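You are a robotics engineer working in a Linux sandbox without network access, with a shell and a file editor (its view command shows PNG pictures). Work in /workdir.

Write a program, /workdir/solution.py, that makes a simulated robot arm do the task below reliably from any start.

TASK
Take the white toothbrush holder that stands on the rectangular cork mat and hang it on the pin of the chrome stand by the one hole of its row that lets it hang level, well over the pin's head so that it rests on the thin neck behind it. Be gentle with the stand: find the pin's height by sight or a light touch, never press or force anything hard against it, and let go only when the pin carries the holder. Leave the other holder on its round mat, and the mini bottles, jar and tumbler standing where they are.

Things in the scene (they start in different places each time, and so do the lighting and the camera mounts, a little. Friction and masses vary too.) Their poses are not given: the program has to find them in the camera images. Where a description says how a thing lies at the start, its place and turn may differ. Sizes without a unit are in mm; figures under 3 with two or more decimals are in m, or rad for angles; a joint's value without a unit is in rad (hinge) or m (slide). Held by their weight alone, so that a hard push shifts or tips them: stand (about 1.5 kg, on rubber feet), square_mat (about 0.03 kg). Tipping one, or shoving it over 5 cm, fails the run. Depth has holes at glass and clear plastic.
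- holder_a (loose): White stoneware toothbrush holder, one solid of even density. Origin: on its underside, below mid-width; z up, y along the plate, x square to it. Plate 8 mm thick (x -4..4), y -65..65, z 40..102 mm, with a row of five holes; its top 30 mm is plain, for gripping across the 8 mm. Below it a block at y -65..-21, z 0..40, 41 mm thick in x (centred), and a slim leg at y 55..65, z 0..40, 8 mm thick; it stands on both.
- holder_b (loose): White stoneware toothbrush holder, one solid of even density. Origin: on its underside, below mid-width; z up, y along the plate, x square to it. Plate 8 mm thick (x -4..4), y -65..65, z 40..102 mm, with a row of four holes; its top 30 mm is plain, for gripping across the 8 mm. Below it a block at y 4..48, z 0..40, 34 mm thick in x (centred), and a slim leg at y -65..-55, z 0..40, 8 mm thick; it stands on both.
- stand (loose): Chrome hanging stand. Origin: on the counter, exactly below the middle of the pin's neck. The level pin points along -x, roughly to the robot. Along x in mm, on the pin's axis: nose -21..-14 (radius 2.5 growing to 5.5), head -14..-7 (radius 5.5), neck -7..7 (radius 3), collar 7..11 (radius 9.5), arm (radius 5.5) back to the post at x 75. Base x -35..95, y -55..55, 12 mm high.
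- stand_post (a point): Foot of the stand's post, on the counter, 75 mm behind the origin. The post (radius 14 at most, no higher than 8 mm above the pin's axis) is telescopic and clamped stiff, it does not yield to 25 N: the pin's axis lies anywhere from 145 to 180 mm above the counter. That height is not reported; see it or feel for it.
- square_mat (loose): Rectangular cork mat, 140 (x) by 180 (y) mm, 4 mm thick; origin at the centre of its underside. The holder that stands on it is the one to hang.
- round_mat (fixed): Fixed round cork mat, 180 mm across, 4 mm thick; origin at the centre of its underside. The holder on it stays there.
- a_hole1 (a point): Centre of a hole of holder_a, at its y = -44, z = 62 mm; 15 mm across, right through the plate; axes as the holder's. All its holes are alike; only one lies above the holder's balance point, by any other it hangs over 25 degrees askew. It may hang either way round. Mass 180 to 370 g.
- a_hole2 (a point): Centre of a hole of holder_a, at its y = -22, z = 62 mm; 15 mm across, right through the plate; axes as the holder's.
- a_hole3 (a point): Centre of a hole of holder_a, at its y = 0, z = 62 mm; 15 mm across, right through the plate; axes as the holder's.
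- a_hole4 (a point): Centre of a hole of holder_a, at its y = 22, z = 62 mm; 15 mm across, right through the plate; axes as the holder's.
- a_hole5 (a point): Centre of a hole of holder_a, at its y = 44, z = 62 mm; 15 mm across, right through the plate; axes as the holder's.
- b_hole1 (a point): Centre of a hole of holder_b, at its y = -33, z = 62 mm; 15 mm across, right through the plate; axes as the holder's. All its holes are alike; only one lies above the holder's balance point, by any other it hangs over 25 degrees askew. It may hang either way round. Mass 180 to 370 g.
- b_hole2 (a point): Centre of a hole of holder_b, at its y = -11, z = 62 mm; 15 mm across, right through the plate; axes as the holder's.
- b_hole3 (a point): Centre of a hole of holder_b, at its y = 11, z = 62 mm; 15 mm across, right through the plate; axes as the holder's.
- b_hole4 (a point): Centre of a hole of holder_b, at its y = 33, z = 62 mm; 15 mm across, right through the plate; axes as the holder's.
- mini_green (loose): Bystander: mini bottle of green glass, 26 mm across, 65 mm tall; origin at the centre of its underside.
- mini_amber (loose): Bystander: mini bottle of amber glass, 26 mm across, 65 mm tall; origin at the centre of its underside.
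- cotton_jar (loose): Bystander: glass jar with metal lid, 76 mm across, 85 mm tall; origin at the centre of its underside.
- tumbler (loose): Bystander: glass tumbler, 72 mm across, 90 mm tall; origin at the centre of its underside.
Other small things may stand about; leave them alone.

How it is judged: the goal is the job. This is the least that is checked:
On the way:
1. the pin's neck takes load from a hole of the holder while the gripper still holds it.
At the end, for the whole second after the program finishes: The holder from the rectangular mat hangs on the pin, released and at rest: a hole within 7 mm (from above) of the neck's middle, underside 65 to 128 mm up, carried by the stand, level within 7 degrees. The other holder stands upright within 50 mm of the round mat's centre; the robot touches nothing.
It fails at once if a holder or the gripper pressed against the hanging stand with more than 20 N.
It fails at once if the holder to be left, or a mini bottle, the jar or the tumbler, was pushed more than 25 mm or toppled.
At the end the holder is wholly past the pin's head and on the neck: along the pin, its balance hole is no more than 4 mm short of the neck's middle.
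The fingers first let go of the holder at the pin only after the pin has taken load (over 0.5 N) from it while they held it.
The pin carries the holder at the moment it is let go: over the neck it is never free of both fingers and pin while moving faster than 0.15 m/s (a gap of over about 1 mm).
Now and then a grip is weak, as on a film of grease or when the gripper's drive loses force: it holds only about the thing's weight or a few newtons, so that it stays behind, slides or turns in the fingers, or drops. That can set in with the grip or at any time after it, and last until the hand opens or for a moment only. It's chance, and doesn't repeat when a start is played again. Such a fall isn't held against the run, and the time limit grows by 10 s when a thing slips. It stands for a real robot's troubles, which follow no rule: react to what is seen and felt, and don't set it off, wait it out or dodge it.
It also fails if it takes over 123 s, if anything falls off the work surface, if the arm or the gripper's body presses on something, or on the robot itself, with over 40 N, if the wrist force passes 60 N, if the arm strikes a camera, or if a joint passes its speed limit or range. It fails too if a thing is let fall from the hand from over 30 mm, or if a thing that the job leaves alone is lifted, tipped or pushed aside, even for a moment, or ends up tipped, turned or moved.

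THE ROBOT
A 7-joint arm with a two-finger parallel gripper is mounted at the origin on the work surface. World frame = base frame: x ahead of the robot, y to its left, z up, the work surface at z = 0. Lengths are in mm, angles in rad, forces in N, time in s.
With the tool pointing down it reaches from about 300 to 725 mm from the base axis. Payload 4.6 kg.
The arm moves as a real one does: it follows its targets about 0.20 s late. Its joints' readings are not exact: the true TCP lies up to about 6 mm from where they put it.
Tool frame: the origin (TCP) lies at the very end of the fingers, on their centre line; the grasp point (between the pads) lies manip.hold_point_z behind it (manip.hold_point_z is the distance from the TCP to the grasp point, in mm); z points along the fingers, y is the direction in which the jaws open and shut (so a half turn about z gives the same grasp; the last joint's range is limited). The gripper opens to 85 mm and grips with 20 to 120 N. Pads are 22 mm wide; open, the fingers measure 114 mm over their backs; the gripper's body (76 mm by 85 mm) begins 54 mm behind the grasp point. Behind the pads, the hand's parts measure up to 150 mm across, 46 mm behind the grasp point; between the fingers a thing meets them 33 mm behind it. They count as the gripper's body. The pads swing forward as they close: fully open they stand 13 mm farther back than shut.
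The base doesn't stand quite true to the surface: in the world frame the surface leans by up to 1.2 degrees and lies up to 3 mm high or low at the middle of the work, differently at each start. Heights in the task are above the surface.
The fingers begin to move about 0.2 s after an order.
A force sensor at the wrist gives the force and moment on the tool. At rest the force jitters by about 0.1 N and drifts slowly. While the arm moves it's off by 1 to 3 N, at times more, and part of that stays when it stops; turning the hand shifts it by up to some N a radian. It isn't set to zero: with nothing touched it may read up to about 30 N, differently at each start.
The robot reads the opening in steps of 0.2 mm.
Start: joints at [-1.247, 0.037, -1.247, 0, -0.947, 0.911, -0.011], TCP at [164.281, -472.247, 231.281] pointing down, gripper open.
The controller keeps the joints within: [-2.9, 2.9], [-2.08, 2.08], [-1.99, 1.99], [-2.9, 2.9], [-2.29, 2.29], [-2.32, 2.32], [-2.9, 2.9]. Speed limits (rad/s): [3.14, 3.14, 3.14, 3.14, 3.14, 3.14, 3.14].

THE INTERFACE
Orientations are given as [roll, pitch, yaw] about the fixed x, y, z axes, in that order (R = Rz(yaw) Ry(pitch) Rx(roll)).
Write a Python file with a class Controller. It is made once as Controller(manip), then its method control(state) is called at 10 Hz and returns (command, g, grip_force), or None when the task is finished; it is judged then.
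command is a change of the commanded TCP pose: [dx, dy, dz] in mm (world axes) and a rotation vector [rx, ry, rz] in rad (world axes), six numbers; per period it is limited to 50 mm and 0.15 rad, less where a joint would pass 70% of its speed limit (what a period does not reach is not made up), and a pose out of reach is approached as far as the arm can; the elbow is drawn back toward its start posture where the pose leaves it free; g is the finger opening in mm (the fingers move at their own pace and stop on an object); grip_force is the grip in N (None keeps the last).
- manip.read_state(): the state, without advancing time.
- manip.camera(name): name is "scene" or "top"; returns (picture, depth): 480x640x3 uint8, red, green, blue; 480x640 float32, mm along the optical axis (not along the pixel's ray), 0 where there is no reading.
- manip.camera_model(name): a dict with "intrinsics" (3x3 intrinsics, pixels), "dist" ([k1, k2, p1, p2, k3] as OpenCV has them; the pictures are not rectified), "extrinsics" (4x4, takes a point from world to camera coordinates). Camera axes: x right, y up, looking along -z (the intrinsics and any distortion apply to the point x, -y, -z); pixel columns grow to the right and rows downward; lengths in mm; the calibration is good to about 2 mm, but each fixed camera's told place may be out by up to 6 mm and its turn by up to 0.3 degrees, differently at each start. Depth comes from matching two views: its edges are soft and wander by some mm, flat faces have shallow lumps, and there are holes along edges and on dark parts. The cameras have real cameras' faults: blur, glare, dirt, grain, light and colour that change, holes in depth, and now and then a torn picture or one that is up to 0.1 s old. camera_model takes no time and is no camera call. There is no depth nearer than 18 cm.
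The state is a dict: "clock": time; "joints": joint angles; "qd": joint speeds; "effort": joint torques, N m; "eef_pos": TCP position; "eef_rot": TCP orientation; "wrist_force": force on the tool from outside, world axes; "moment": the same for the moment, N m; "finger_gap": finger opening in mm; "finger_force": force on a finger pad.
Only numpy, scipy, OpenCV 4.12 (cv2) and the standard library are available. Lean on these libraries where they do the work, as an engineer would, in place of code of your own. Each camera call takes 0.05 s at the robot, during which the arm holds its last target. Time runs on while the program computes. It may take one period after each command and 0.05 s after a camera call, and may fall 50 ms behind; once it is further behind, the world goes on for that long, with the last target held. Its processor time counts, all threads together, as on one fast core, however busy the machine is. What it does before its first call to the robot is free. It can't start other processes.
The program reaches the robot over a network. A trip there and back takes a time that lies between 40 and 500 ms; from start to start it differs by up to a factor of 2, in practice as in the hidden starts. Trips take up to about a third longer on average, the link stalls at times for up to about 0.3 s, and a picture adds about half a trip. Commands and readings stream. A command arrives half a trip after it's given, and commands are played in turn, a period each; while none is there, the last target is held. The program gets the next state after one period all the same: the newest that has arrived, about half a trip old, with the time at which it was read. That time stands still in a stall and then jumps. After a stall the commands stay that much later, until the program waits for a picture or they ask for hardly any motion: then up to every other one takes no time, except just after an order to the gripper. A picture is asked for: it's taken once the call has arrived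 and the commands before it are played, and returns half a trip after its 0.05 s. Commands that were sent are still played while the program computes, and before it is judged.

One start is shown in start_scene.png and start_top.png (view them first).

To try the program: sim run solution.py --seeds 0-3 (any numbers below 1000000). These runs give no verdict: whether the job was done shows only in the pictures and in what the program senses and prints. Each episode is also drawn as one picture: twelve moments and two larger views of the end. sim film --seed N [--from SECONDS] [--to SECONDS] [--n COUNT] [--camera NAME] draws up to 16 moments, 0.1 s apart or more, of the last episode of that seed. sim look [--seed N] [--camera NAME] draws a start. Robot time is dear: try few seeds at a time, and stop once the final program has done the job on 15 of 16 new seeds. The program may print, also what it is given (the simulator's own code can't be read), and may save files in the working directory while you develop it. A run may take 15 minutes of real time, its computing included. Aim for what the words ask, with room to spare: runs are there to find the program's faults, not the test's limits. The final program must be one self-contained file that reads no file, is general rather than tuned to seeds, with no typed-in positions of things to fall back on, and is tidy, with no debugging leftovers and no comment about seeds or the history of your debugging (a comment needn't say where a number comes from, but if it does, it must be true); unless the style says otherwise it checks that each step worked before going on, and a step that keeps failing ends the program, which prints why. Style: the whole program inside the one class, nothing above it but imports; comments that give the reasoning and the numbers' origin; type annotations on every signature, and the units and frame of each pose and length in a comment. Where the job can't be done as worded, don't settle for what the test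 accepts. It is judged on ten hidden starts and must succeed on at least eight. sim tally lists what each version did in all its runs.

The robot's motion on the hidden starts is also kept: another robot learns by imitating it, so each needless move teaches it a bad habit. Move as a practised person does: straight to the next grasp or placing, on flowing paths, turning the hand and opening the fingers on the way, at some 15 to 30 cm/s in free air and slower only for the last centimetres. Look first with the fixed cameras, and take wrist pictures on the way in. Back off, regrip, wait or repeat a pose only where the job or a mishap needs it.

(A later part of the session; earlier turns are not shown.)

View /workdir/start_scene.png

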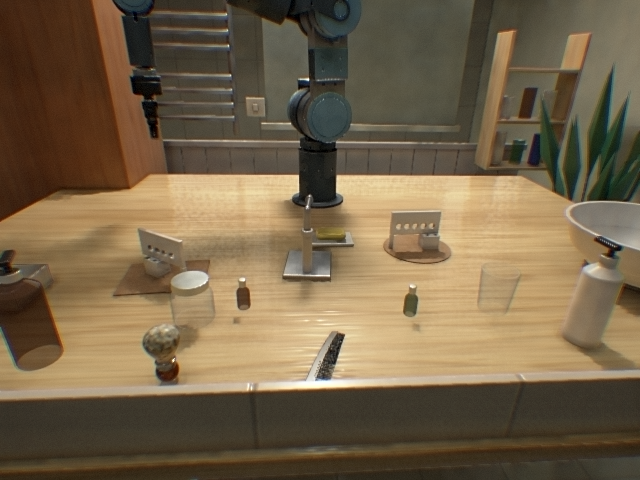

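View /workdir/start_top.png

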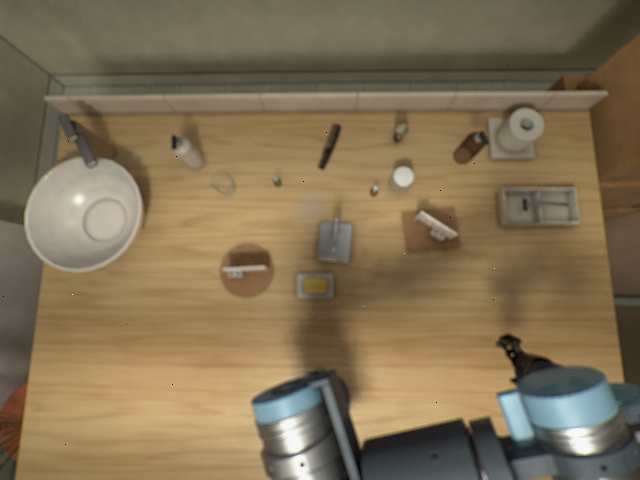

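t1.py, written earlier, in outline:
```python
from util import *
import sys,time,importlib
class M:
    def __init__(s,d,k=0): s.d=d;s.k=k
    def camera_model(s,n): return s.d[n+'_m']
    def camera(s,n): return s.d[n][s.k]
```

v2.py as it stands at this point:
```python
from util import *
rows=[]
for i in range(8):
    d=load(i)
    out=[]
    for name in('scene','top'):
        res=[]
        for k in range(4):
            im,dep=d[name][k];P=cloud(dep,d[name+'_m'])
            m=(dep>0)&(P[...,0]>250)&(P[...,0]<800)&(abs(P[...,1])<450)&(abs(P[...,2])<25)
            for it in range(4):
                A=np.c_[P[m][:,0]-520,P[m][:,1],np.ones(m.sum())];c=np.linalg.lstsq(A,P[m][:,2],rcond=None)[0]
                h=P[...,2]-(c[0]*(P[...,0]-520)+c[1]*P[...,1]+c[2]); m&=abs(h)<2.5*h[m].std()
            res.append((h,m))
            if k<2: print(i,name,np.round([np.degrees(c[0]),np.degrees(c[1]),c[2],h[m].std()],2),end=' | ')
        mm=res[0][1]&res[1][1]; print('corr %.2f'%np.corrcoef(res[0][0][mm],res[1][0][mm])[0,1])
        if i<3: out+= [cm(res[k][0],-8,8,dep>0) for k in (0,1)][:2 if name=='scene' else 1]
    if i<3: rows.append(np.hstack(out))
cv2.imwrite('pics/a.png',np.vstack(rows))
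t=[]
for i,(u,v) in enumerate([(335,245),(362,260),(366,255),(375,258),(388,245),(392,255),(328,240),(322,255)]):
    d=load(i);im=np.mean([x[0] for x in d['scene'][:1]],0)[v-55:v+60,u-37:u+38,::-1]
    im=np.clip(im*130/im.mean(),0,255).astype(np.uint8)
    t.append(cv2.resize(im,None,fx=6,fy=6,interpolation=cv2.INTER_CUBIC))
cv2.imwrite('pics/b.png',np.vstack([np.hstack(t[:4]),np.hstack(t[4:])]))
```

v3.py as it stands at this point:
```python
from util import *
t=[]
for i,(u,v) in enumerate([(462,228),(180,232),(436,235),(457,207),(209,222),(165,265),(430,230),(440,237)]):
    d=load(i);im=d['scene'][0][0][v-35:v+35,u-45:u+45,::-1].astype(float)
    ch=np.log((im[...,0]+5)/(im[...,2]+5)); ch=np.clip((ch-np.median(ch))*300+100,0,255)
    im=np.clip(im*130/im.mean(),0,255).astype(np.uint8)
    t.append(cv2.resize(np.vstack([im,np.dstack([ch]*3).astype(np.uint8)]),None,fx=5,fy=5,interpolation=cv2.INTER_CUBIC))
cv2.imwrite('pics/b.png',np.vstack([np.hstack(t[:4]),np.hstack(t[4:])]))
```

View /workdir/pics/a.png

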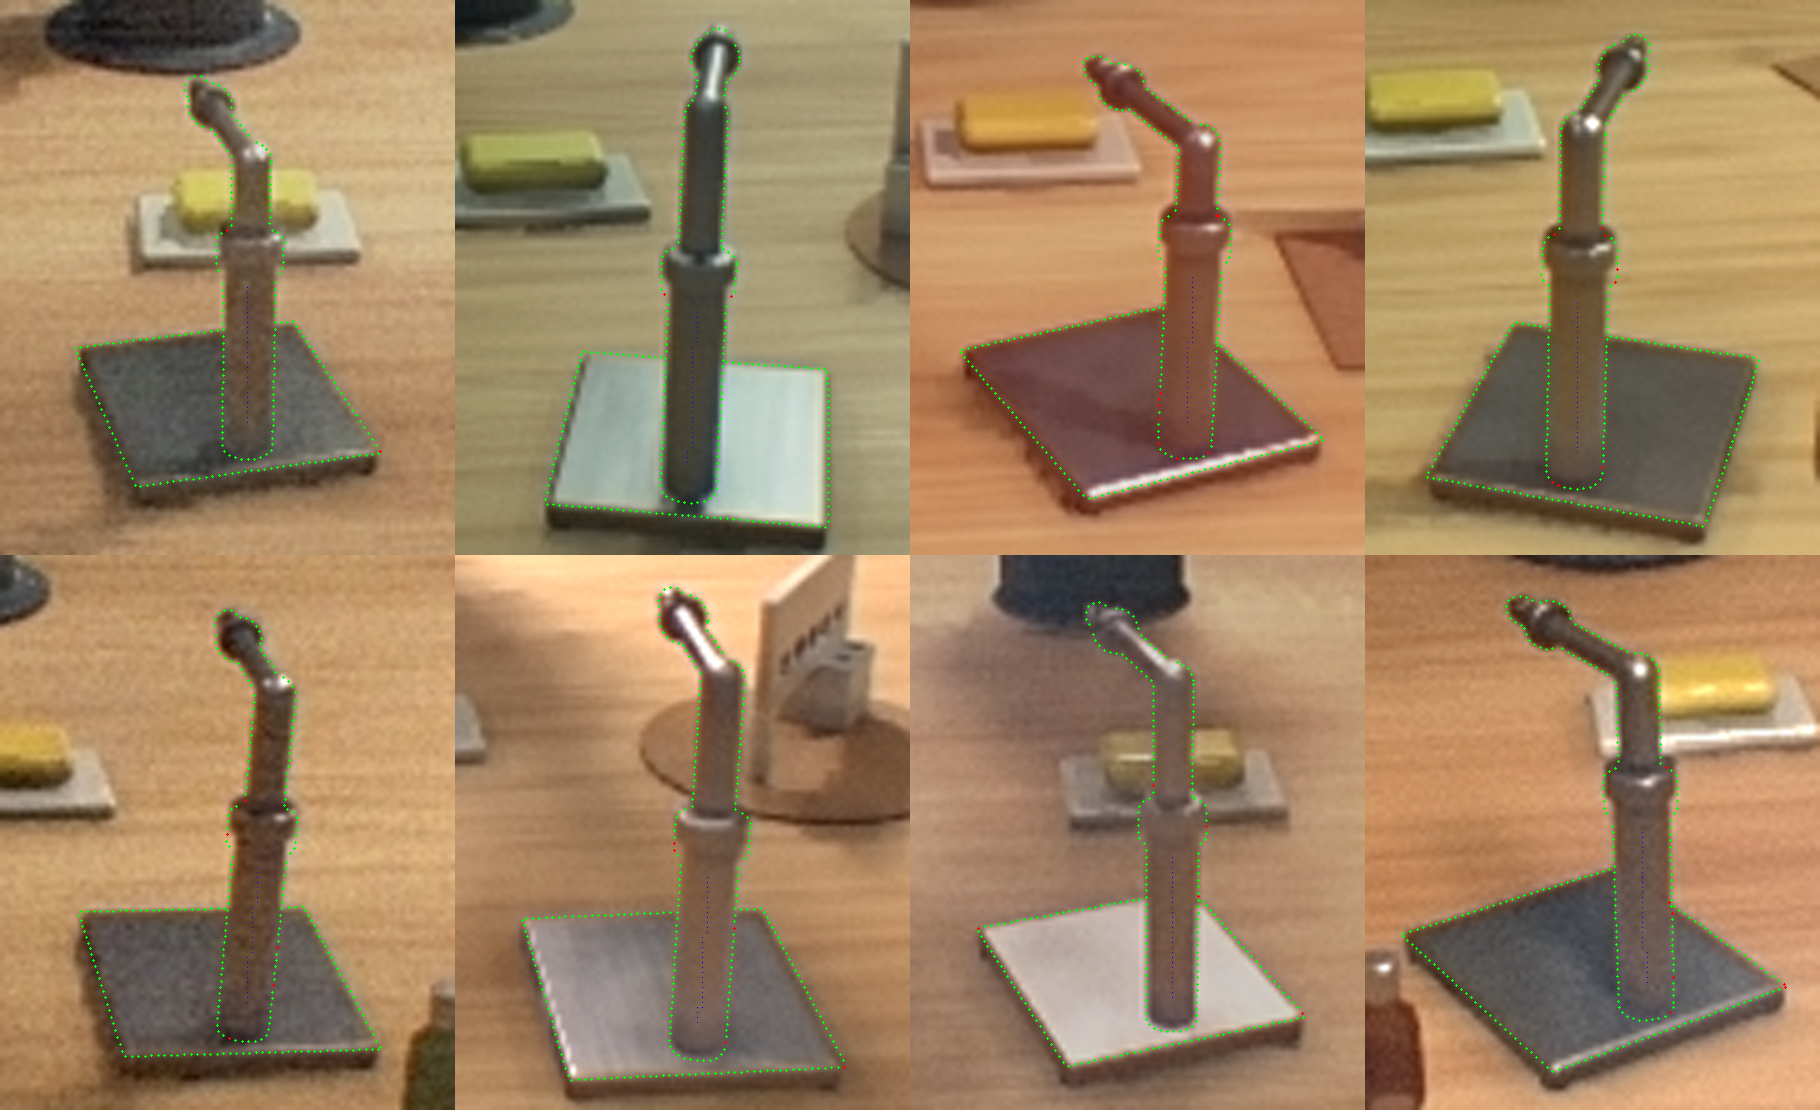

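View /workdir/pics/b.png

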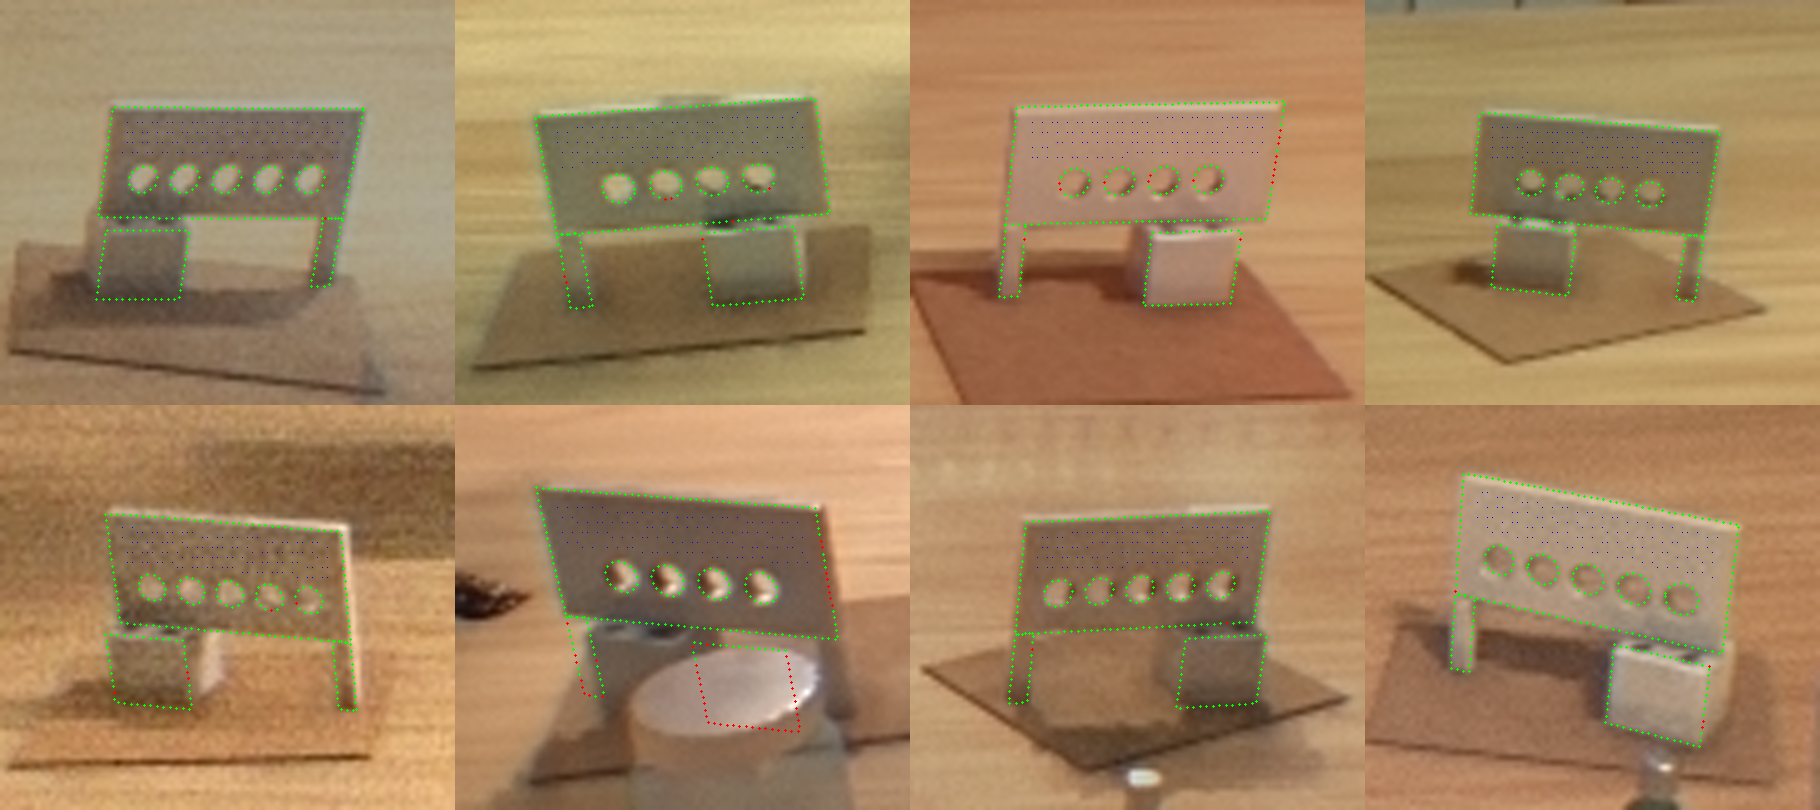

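```bash
cd /workdir; export OMP_NUM_THREADS=1 OPENBLAS_NUM_THREADS=1; cat > t2.py <<'E'
from t1 import *
S=[]
for i in range(8):
    d=load(i);c=C(M(d));vs=[c._look('scene'),c._look('top')]
    for v in vs:c._level(v)
    st,_=c._find_stand(np.vstack([c._cloud(v) for v in vs]));S.append((c,vs[0],st,d))
C.SD['db']=-3
sp=np.array([8,8,8,1e-4,1e-4,.1])
def ev():
    f=[c._fit(v,c._stand_model(st),st,sp) for c,v,st,d in S]
    return np.mean([x.support for x in f]),np.array([x.dres for x in f])
for k,vals in (('r1',(10,10.5,11,11.5)),('r2',(7,7.5,8,8.5)),('z0',(100,102,104,106,108)),('z1',(110,112,114,116)),('inset',(-.5,0,.5,1,1.5)),('bz',(10,11,12,13))):
    r=[]
    for x in vals: C.SD[k]=x;r.append(ev()[0])
    C.SD[k]=vals[int(np.argmax(r))];print(k,vals,np.array(r))
print(C.SD,ev())
for c,v,st,d in S:
    P=[]
    for k in range(4):
        c.manip.k=k;v=c._look('scene');P.append(c._fit(v,c._stand_model(st),st,sp).pose[[0,1,2,5]])
    print(np.mean(P,0),np.std(P,0))
E
python3 t2.py
cat per.py > e1.py; cat >> e1.py <<'E'

    def control(self, state):
        self.state = state
        if not hasattr(self,'script'):
            self.script=self._run(); self.log=[]; self.pics=[]
            self.cmd=self._matrix(np.r_[state['eef_pos'],state['eef_rot']]); self.gap=85.;self.tag=''
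        r=next(self.script,None)
        self.log.append((self.tag,state,self.cmd.copy()))
        if r is None:
            import pickle,os
            pickle.dump(dict(log=self.log,pics=self.pics,cams={n:self.manip.camera_model(n) for n in('scene','top')},info=self.info),open('data/e1_%d.pkl'%os.getpid(),'wb'))
        return r
    def _send(self,p,yaw):
        T=self.W@self._matrix(np.r_[p,np.pi,0,yaw])
        d=np.r_[T[:3,3]-self.cmd[:3,3],Rotation.from_matrix(T[:3,:3]@self.cmd[:3,:3].T).as_rotvec()]
        self.cmd=T;self.p=np.array(p,float);self.yaw=yaw
        return d,self.gap,60
    def _move(self,pts,yaw,t):
        from scipy.interpolate import BPoly
        b=BPoly(np.array([self.p,*pts])[:,None],[0,1]);y0=self.yaw
        for u in np.linspace(0,1,int(t*10)+1)[1:]:
            s=u*u*(3-2*u); yield self._send(b(s),y0+s*(yaw-y0))
    def _wait(self,n):
        for _ in range(n): yield self._send(self.p,self.yaw)
    def snap(self,tag):
        for n in('scene','top'): self.pics.append((tag,n,self.manip.camera(n),self.manip.read_state()))
    def _run(self):
        self.snap('start')
        vs=[self._look('scene'),self._look('top')]
        self.W=[self._level(v) for v in vs][0]
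        pts=np.vstack([self._cloud(v) for v in vs])
        hs=self._find_holders(pts);st,_=self._find_stand(pts)
        st=self._fit(vs[0],self._stand_model(st),st,np.array([8,8,8,1e-4,1e-4,.1])).pose
        ms=[self._mat_scores(vs,h[0]) for h in hs[:2]]
        p=hs[int(np.argmax([m[0]-m[1] for m in ms]))][0];p[2]=4
        p=self._fit(vs[0],self._holder_model('a',p),p,np.array([8,8,2,1e-4,1e-4,.1])).pose
        _,kind,fl=min((self._misfit(vs[0],k,p+[0,0,0,0,0,f]),k,f) for k in 'ab' for f in(0,np.pi))
        self.info=dict(st=st,h=p+[0,0,0,0,0,fl],kind=kind,W=self.W);print(self.info)
        g=self._apply(self._matrix(p+[0,0,0,0,0,fl]),np.array([0,self.HOLDERS[kind].balance,84.]))
        self.p=self._apply(np.linalg.inv(self.W),self.cmd[:3,3]);self.yaw=self.state['eef_rot'][2]
        self.gap=45.;self.tag='go'
        yield from self._move([[g[0],g[1],240],g+[0,0,45]],p[5]-np.pi/2,3.5)
        yield from self._wait(10);self.snap('pre')
        self.tag='down';yield from self._move([g],self.yaw,1)
        yield from self._wait(10);self.snap('down')
        self.tag='close';self.gap=0.;yield from self._wait(20);self.snap('closed')
        S=self._matrix(st);q=self._apply(S,np.array([-55,0,22.]))
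        self.tag='lift';yield from self._move([g+[0,0,50]],self.yaw,1)
        yield from self._wait(15)
        self.tag='carry';yield from self._move([[q[0]-60,g[1],q[2]],q-60*S[:3,0],q],st[5]-np.pi/2,3)
        yield from self._wait(30);self.snap('front');self.snap('front')
        self.tag='slow';yield from self._move([q+10*S[:3,0]],self.yaw,2)
        yield from self._wait(15)
        yield from self._move([self.p-[0,0,5]],self.yaw,2)
        yield from self._wait(15);self.snap('near')
E
sim run e1.py --seeds 0-3; ls data
```

```text
r1 (10, 10.5, 11, 11.5) [0.667 0.679 0.663 0.629]
r2 (7, 7.5, 8, 8.5) [0.669 0.688 0.679 0.649]
z0 (100, 102, 104, 106, 108) [0.688 0.69  0.692 0.701 0.702]
z1 (110, 112, 114, 116) [0.704 0.702 0.704 0.708]
inset (-0.5, 0, 0.5, 1, 1.5) [0.682 0.708 0.715 0.704 0.683]
bz (10, 11, 12, 13) [0.708 0.715 0.715 0.706]
{'r1': 10.5, 'r2': 7.5, 'z0': 108, 'z1': 116, 'inset': 0.5, 'bz': 11, 'db': -3} (np.float64(0.7154801213056488), array([-0.108, -2.23 , -0.812, -0.982, -0.753, -0.398, -1.94 , -0.76 ]))
[529.404 -15.533 147.114   0.18 ] [0.147 0.045 0.216 0.001]
[616.393  61.542 170.645  -0.248] [0.088 0.028 0.245 0.   ]
[609.132  28.37  146.854   0.32 ] [0.046 0.039 0.016 0.001]
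[649.734  73.682 157.779  -0.402] [0.08  0.033 0.078 0.001]
[561.311  94.973 164.704   0.003] [0.078 0.164 0.13  0.002]
[627.404 121.543 169.96   -0.016] [0.067 0.006 0.079 0.   ]
[546.152 -28.569 167.618   0.276] [0.017 0.104 0.098 0.002]
[596.031 -71.297 154.185   0.465] [0.097 0.182 0.043 0.003]
seed 0: ran (34.93 s, 0.8 s of it while the program computed)
  peaks (forces smoothed over 0.04 s; joint_speed as a share of its limit): {'wrist_N': 9.29, 'joint_speed': 0.52}
  printed:
       mat scene 0.58 0.79
       mat top 0.57 0.82
       mat scene 0.66 0.37
       mat top 0.73 0.38
    {'st': array([ 5.30171957e+02, -1.62497824e+01,  1.47817714e+02, -5.15618549e-07,
            7.48949000e-07,  1.86169123e-01]), 'h': array([ 4.12791219e+02,  3.45040666e+02,  2.22883925e+00,  5.28456010e-07,
            5.86061886e-07, -7.07147835e-02]), 'kind': 'a', 'W': array([[ 9.99974076e-01,  1.09023119e-04,  7.19964869e-03,
             1.34803498e-02],
           [ 0.00000000e+00,  9.99885367e-01, -1.51411028e-02,
             0.00000000e+00],
           [-7.20047410e-03,  1.51407103e-02,  9.99859446e-01,
             1.50557290e+01],
           [ 0.00000000e+00,  0.00000000e+00,  0.00000000e+00,
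             1.00000000e+00]])}
seed 1: ran (34.92 s, 0.76 s of it while the program computed)
  peaks (forces smoothed over 0.04 s; joint_speed as a share of its limit): {'wrist_N': 4.56, 'joint_speed': 0.25}
  printed:
       mat scene 0.75 0.52
       mat top 0.79 0.58
       mat scene 0.69 0.76
       mat top 0.67 0.84
    {'st': array([ 6.16292271e+02,  6.19127918e+01,  1.69226081e+02, -2.01669417e-07,
           -7.85417007e-07, -2.53363426e-01]), 'h': array([ 4.02706365e+02, -3.61985896e+02,  1.83830131e+00,  2.91776025e-07,
            3.41699282e-07,  1.27342884e-01]), 'kind': 'b', 'W': array([[ 9.99862722e-01,  2.11902000e-05,  1.65691610e-02,
             7.13846612e-02],
           [ 0.00000000e+00,  9.99999182e-01, -1.27889292e-03,
             0.00000000e+00],
           [-1.65691745e-02,  1.27871736e-03,  9.99861904e-01,
             6.24564940e+00],
           [ 0.00000000e+00,  0.00000000e+00,  0.00000000e+00,
             1.00000000e+00]])}
seed 2: ran (39.41 s, 0.78 s of it while the program computed)
  peaks (forces smoothed over 0.04 s; joint_speed as a share of its limit): {'wrist_N': 13.1, 'joint_speed': 0.65}
  printed:
       mat scene 0.74 0.34
       mat top 0.78 0.43
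       mat scene 0.5 0.69
       mat top 0.56 0.82
    {'st': array([ 6.50651693e+02,  7.40024443e+01,  1.58487443e+02,  7.86663318e-07,
            2.57534755e-07, -4.06103930e-01]), 'h': array([3.16433104e+02, 3.54522867e+02, 2.74456964e+00, 2.95031190e-08,
           4.95960379e-07, 2.70962555e+00]), 'kind': 'b', 'W': array([[ 9.99994352e-01, -6.24739084e-05, -3.36022694e-03,
             2.93671560e-03],
           [ 0.00000000e+00,  9.99827210e-01, -1.85889568e-02,
             0.00000000e+00],
           [ 3.36080766e-03,  1.85888518e-02,  9.99821564e-01,
            -4.36940374e+00],
           [ 0.00000000e+00,  0.00000000e+00,  0.00000000e+00,
             1.00000000e+00]])}
seed 3: ran (38.33 s, 0.72 s of it while the program computed)
  peaks (forces smoothed over 0.04 s; joint_speed as a share of its limit): {'wrist_N': 7.24, 'joint_speed': 0.45}
  printed:
       mat scene 0.44 0.61
       mat top 0.56 0.91
       mat scene 0.76 0.39
       mat top 0.88 0.67
    {'st': array([ 6.07703823e+02,  2.62434687e+01,  1.46643837e+02, -7.15575235e-08,
           -1.50065042e-06,  3.57302465e-01]), 'h': array([ 5.03436734e+02,  2.42244721e+02,  1.63620827e+00, -1.59957615e-07,
            2.62309101e-07, -2.12396048e-02]), 'kind': 'b', 'W': array([[ 9.99778924e-01, -9.52007057e-05, -2.10260367e-02,
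             1.14959560e-01],
           [ 0.00000000e+00,  9.99989750e-01, -4.52770683e-03,
             0.00000000e+00],
           [ 2.10262522e-02,  4.52670586e-03,  9.99768676e-01,
            -1.68612301e+01],
           [ 0.00000000e+00,  0.00000000e+00,  0.00000000e+00,
             1.00000000e+00]])}
seed 0 drawn, picture: /workdir/pics/film_12_0.png
seed 1 drawn, picture: /workdir/pics/film_12_1.png
seed 2 drawn, picture: /workdir/pics/film_12_2.png
seed 3 drawn, picture: /workdir/pics/film_12_3.png
4 run
e1_4322.pkl
e1_4323.pkl
e1_4324.pkl
e1_4325.pkl
g0_882.pkl
g1_883.pkl
g2_884.pkl
g3_881.pkl
g4_2532.pkl
g5_2529.pkl
g6_2535.pkl
g7_2538.pkl
```

```bash
cd /workdir; cat > v4.py <<'E'
from t1 import *
from scipy.spatial.transform import Rotation
rows=[];plots=[]
def plot(log,W=1700,H=300):
    a=np.full((H,W,3),255,np.uint8);t=np.array([s['clock'] for _,s,_ in log]);F=np.array([s['wrist_force'] for _,s,_ in log]);F=F-F[0]
    X=np.arange(len(t))*W/len(t)
    for g in range(-8,9,2): cv2.line(a,(0,H//2-g*18),(W,H//2-g*18),(220,220,220))
    for k,c in enumerate([(0,0,255),(0,160,0),(255,0,0)]): cv2.polylines(a,[np.c_[X,H/2-F[:,k]*18].astype(np.int32)],0,c)
    cv2.polylines(a,[np.c_[X,H-np.array([s['finger_gap'] for _,s,_ in log])*3].astype(np.int32)],0,(0,0,0))
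    cv2.polylines(a,[np.c_[X,H-np.array([s['finger_force'] for _,s,_ in log])*3].astype(np.int32)],0,(200,0,200))
    for i in range(1,len(log)):
        if log[i][0]!=log[i-1][0]: cv2.line(a,(int(X[i]),0),(int(X[i]),H),(150,150,150));cv2.putText(a,log[i][0],(int(X[i]),12),0,.4,(0,0,0))
    return a
if __name__=='__main__':
  for f in sorted(glob.glob('data/e1_*')):
    d=pickle.load(open(f,'rb'));t=[]
    m=d['cams']['scene']
    for tag,n,(im,dep),st in d['pics']:
        if n=='scene' and tag in('pre','closed','near'):
            p=m['extrinsics']@np.r_[st['eef_pos'],1];u,v=(m['intrinsics']@[p[0],-p[1],-p[2]])[:2]/-p[2];u0,v0=int(u)-40,int(v)-55
            a=im[v0:v0+110,u0:u0+80,::-1].astype(float);a=np.clip(a*110/a.mean(),0,255).astype(np.uint8)
            a=cv2.resize(a,None,fx=4,fy=4,interpolation=cv2.INTER_CUBIC);cv2.circle(a,(int((u-u0+.5)*4),int((v-v0+.5)*4)),2,(0,255,0),-1);t.append(a)
            if tag!='closed': t.append(cv2.resize(cm(dep+p[2],-60,60,dep>0)[v0:v0+110,u0:u0+80],None,fx=4,fy=4,interpolation=0))
    rows.append(np.hstack(t));plots.append(plot(d['log']))
    print(f,d['info']['h'],d['log'][-1][1],d['log'][-1][2][:3,3])
  cv2.imwrite('pics/a.png',np.vstack(rows));cv2.imwrite('pics/b.png',np.vstack(plots))
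E
python3 v4.py
```

View /workdir/pics/a.png

View /workdir/pics/b.png

View /workdir/pics/film_12_0.png

```text
data/e1_4322.pkl [412.791 345.041   2.229   0.      0.     -0.071] {'clock': 32.3667, 'joints': array([-0.081,  0.005, -1.391,  0.014, -0.95 ,  0.804,  1.306]), 'qd': array([ 0.002,  0.   , -0.   , -0.002, -0.   , -0.001, -0.001]), 'effort': array([  2.583, -45.173,  45.988,  -3.094,   7.079,  -1.34 ,   0.218]), 'eef_pos': array([487.177, -27.254, 176.217]), 'eef_rot': array([ 3.137,  0.016, -1.385]), 'wrist_force': array([  7.995,  15.531, -27.916]), 'moment': array([ 0.525, -0.036,  0.146]), 'finger_force': 59.862520221402065, 'finger_gap': 5.3790000000000004} [487.134 -27.072 175.979]
data/e1_4323.pkl [316.433 354.523   2.745   0.      0.      2.71 ] {'clock': 36.1667, 'joints': array([ 0.121,  0.395, -1.004,  0.018, -0.754,  0.984,  2.101]), 'qd': array([ 0.003, -0.001, -0.002, -0.001, -0.001, -0.001, -0.003]), 'effort': array([  1.319, -67.622,  45.851,  -2.484,   6.83 ,  -1.547,  -0.019]), 'eef_pos': array([608.763,  88.291, 174.992]), 'eef_rot': array([ 3.137,  0.018, -1.977]), 'wrist_force': array([ -0.823,  -6.069, -22.137]), 'moment': array([-0.135, -0.306,  0.086]), 'finger_force': 0.0, 'finger_gap': 0.0} [608.716  88.501 174.841]
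data/e1_4324.pkl [503.437 242.245   1.636  -0.      0.     -0.021] {'clock': 35.2417, 'joints': array([ 0.004,  0.204, -1.239,  0.004, -0.839,  0.839,  1.218]), 'qd': array([ 0.003,  0.004, -0.002,  0.003, -0.001,  0.002, -0.001]), 'effort': array([  1.732, -58.969,  46.907,  -4.23 ,   7.143,  -1.403,   0.275]), 'eef_pos': array([562.12 ,   9.578, 158.93 ]), 'eef_rot': array([-3.12 , -0.004, -1.213]), 'wrist_force': array([ 7.335, -0.022, -2.421]), 'moment': array([-0.001, -0.067,  0.06 ]), 'finger_force': 61.11395716667175, 'finger_gap': 6.52} [562.094   9.764 158.684]
data/e1_4325.pkl [ 402.706 -361.986    1.838    0.       0.       0.127] {'clock': 32.325, 'joints': array([ 0.114,  0.308, -1.078,  0.003, -0.807,  0.965,  1.939]), 'qd': array([ 0.   ,  0.   , -0.001,  0.005,  0.002,  0.004, -0.001]), 'effort': array([ -2.454, -71.513,  45.467,  -3.94 ,   6.979,  -1.465,  -0.305]), 'eef_pos': array([575.89 ,  72.726, 183.303]), 'eef_rot': array([ 3.125, -0.004, -1.824]), 'wrist_force': array([  1.478, -14.806,  -6.302]), 'moment': array([ 0.005, -0.067,  0.151]), 'finger_force': 0.0, 'finger_gap': 0.0} [575.809  72.954 183.05 ]
```

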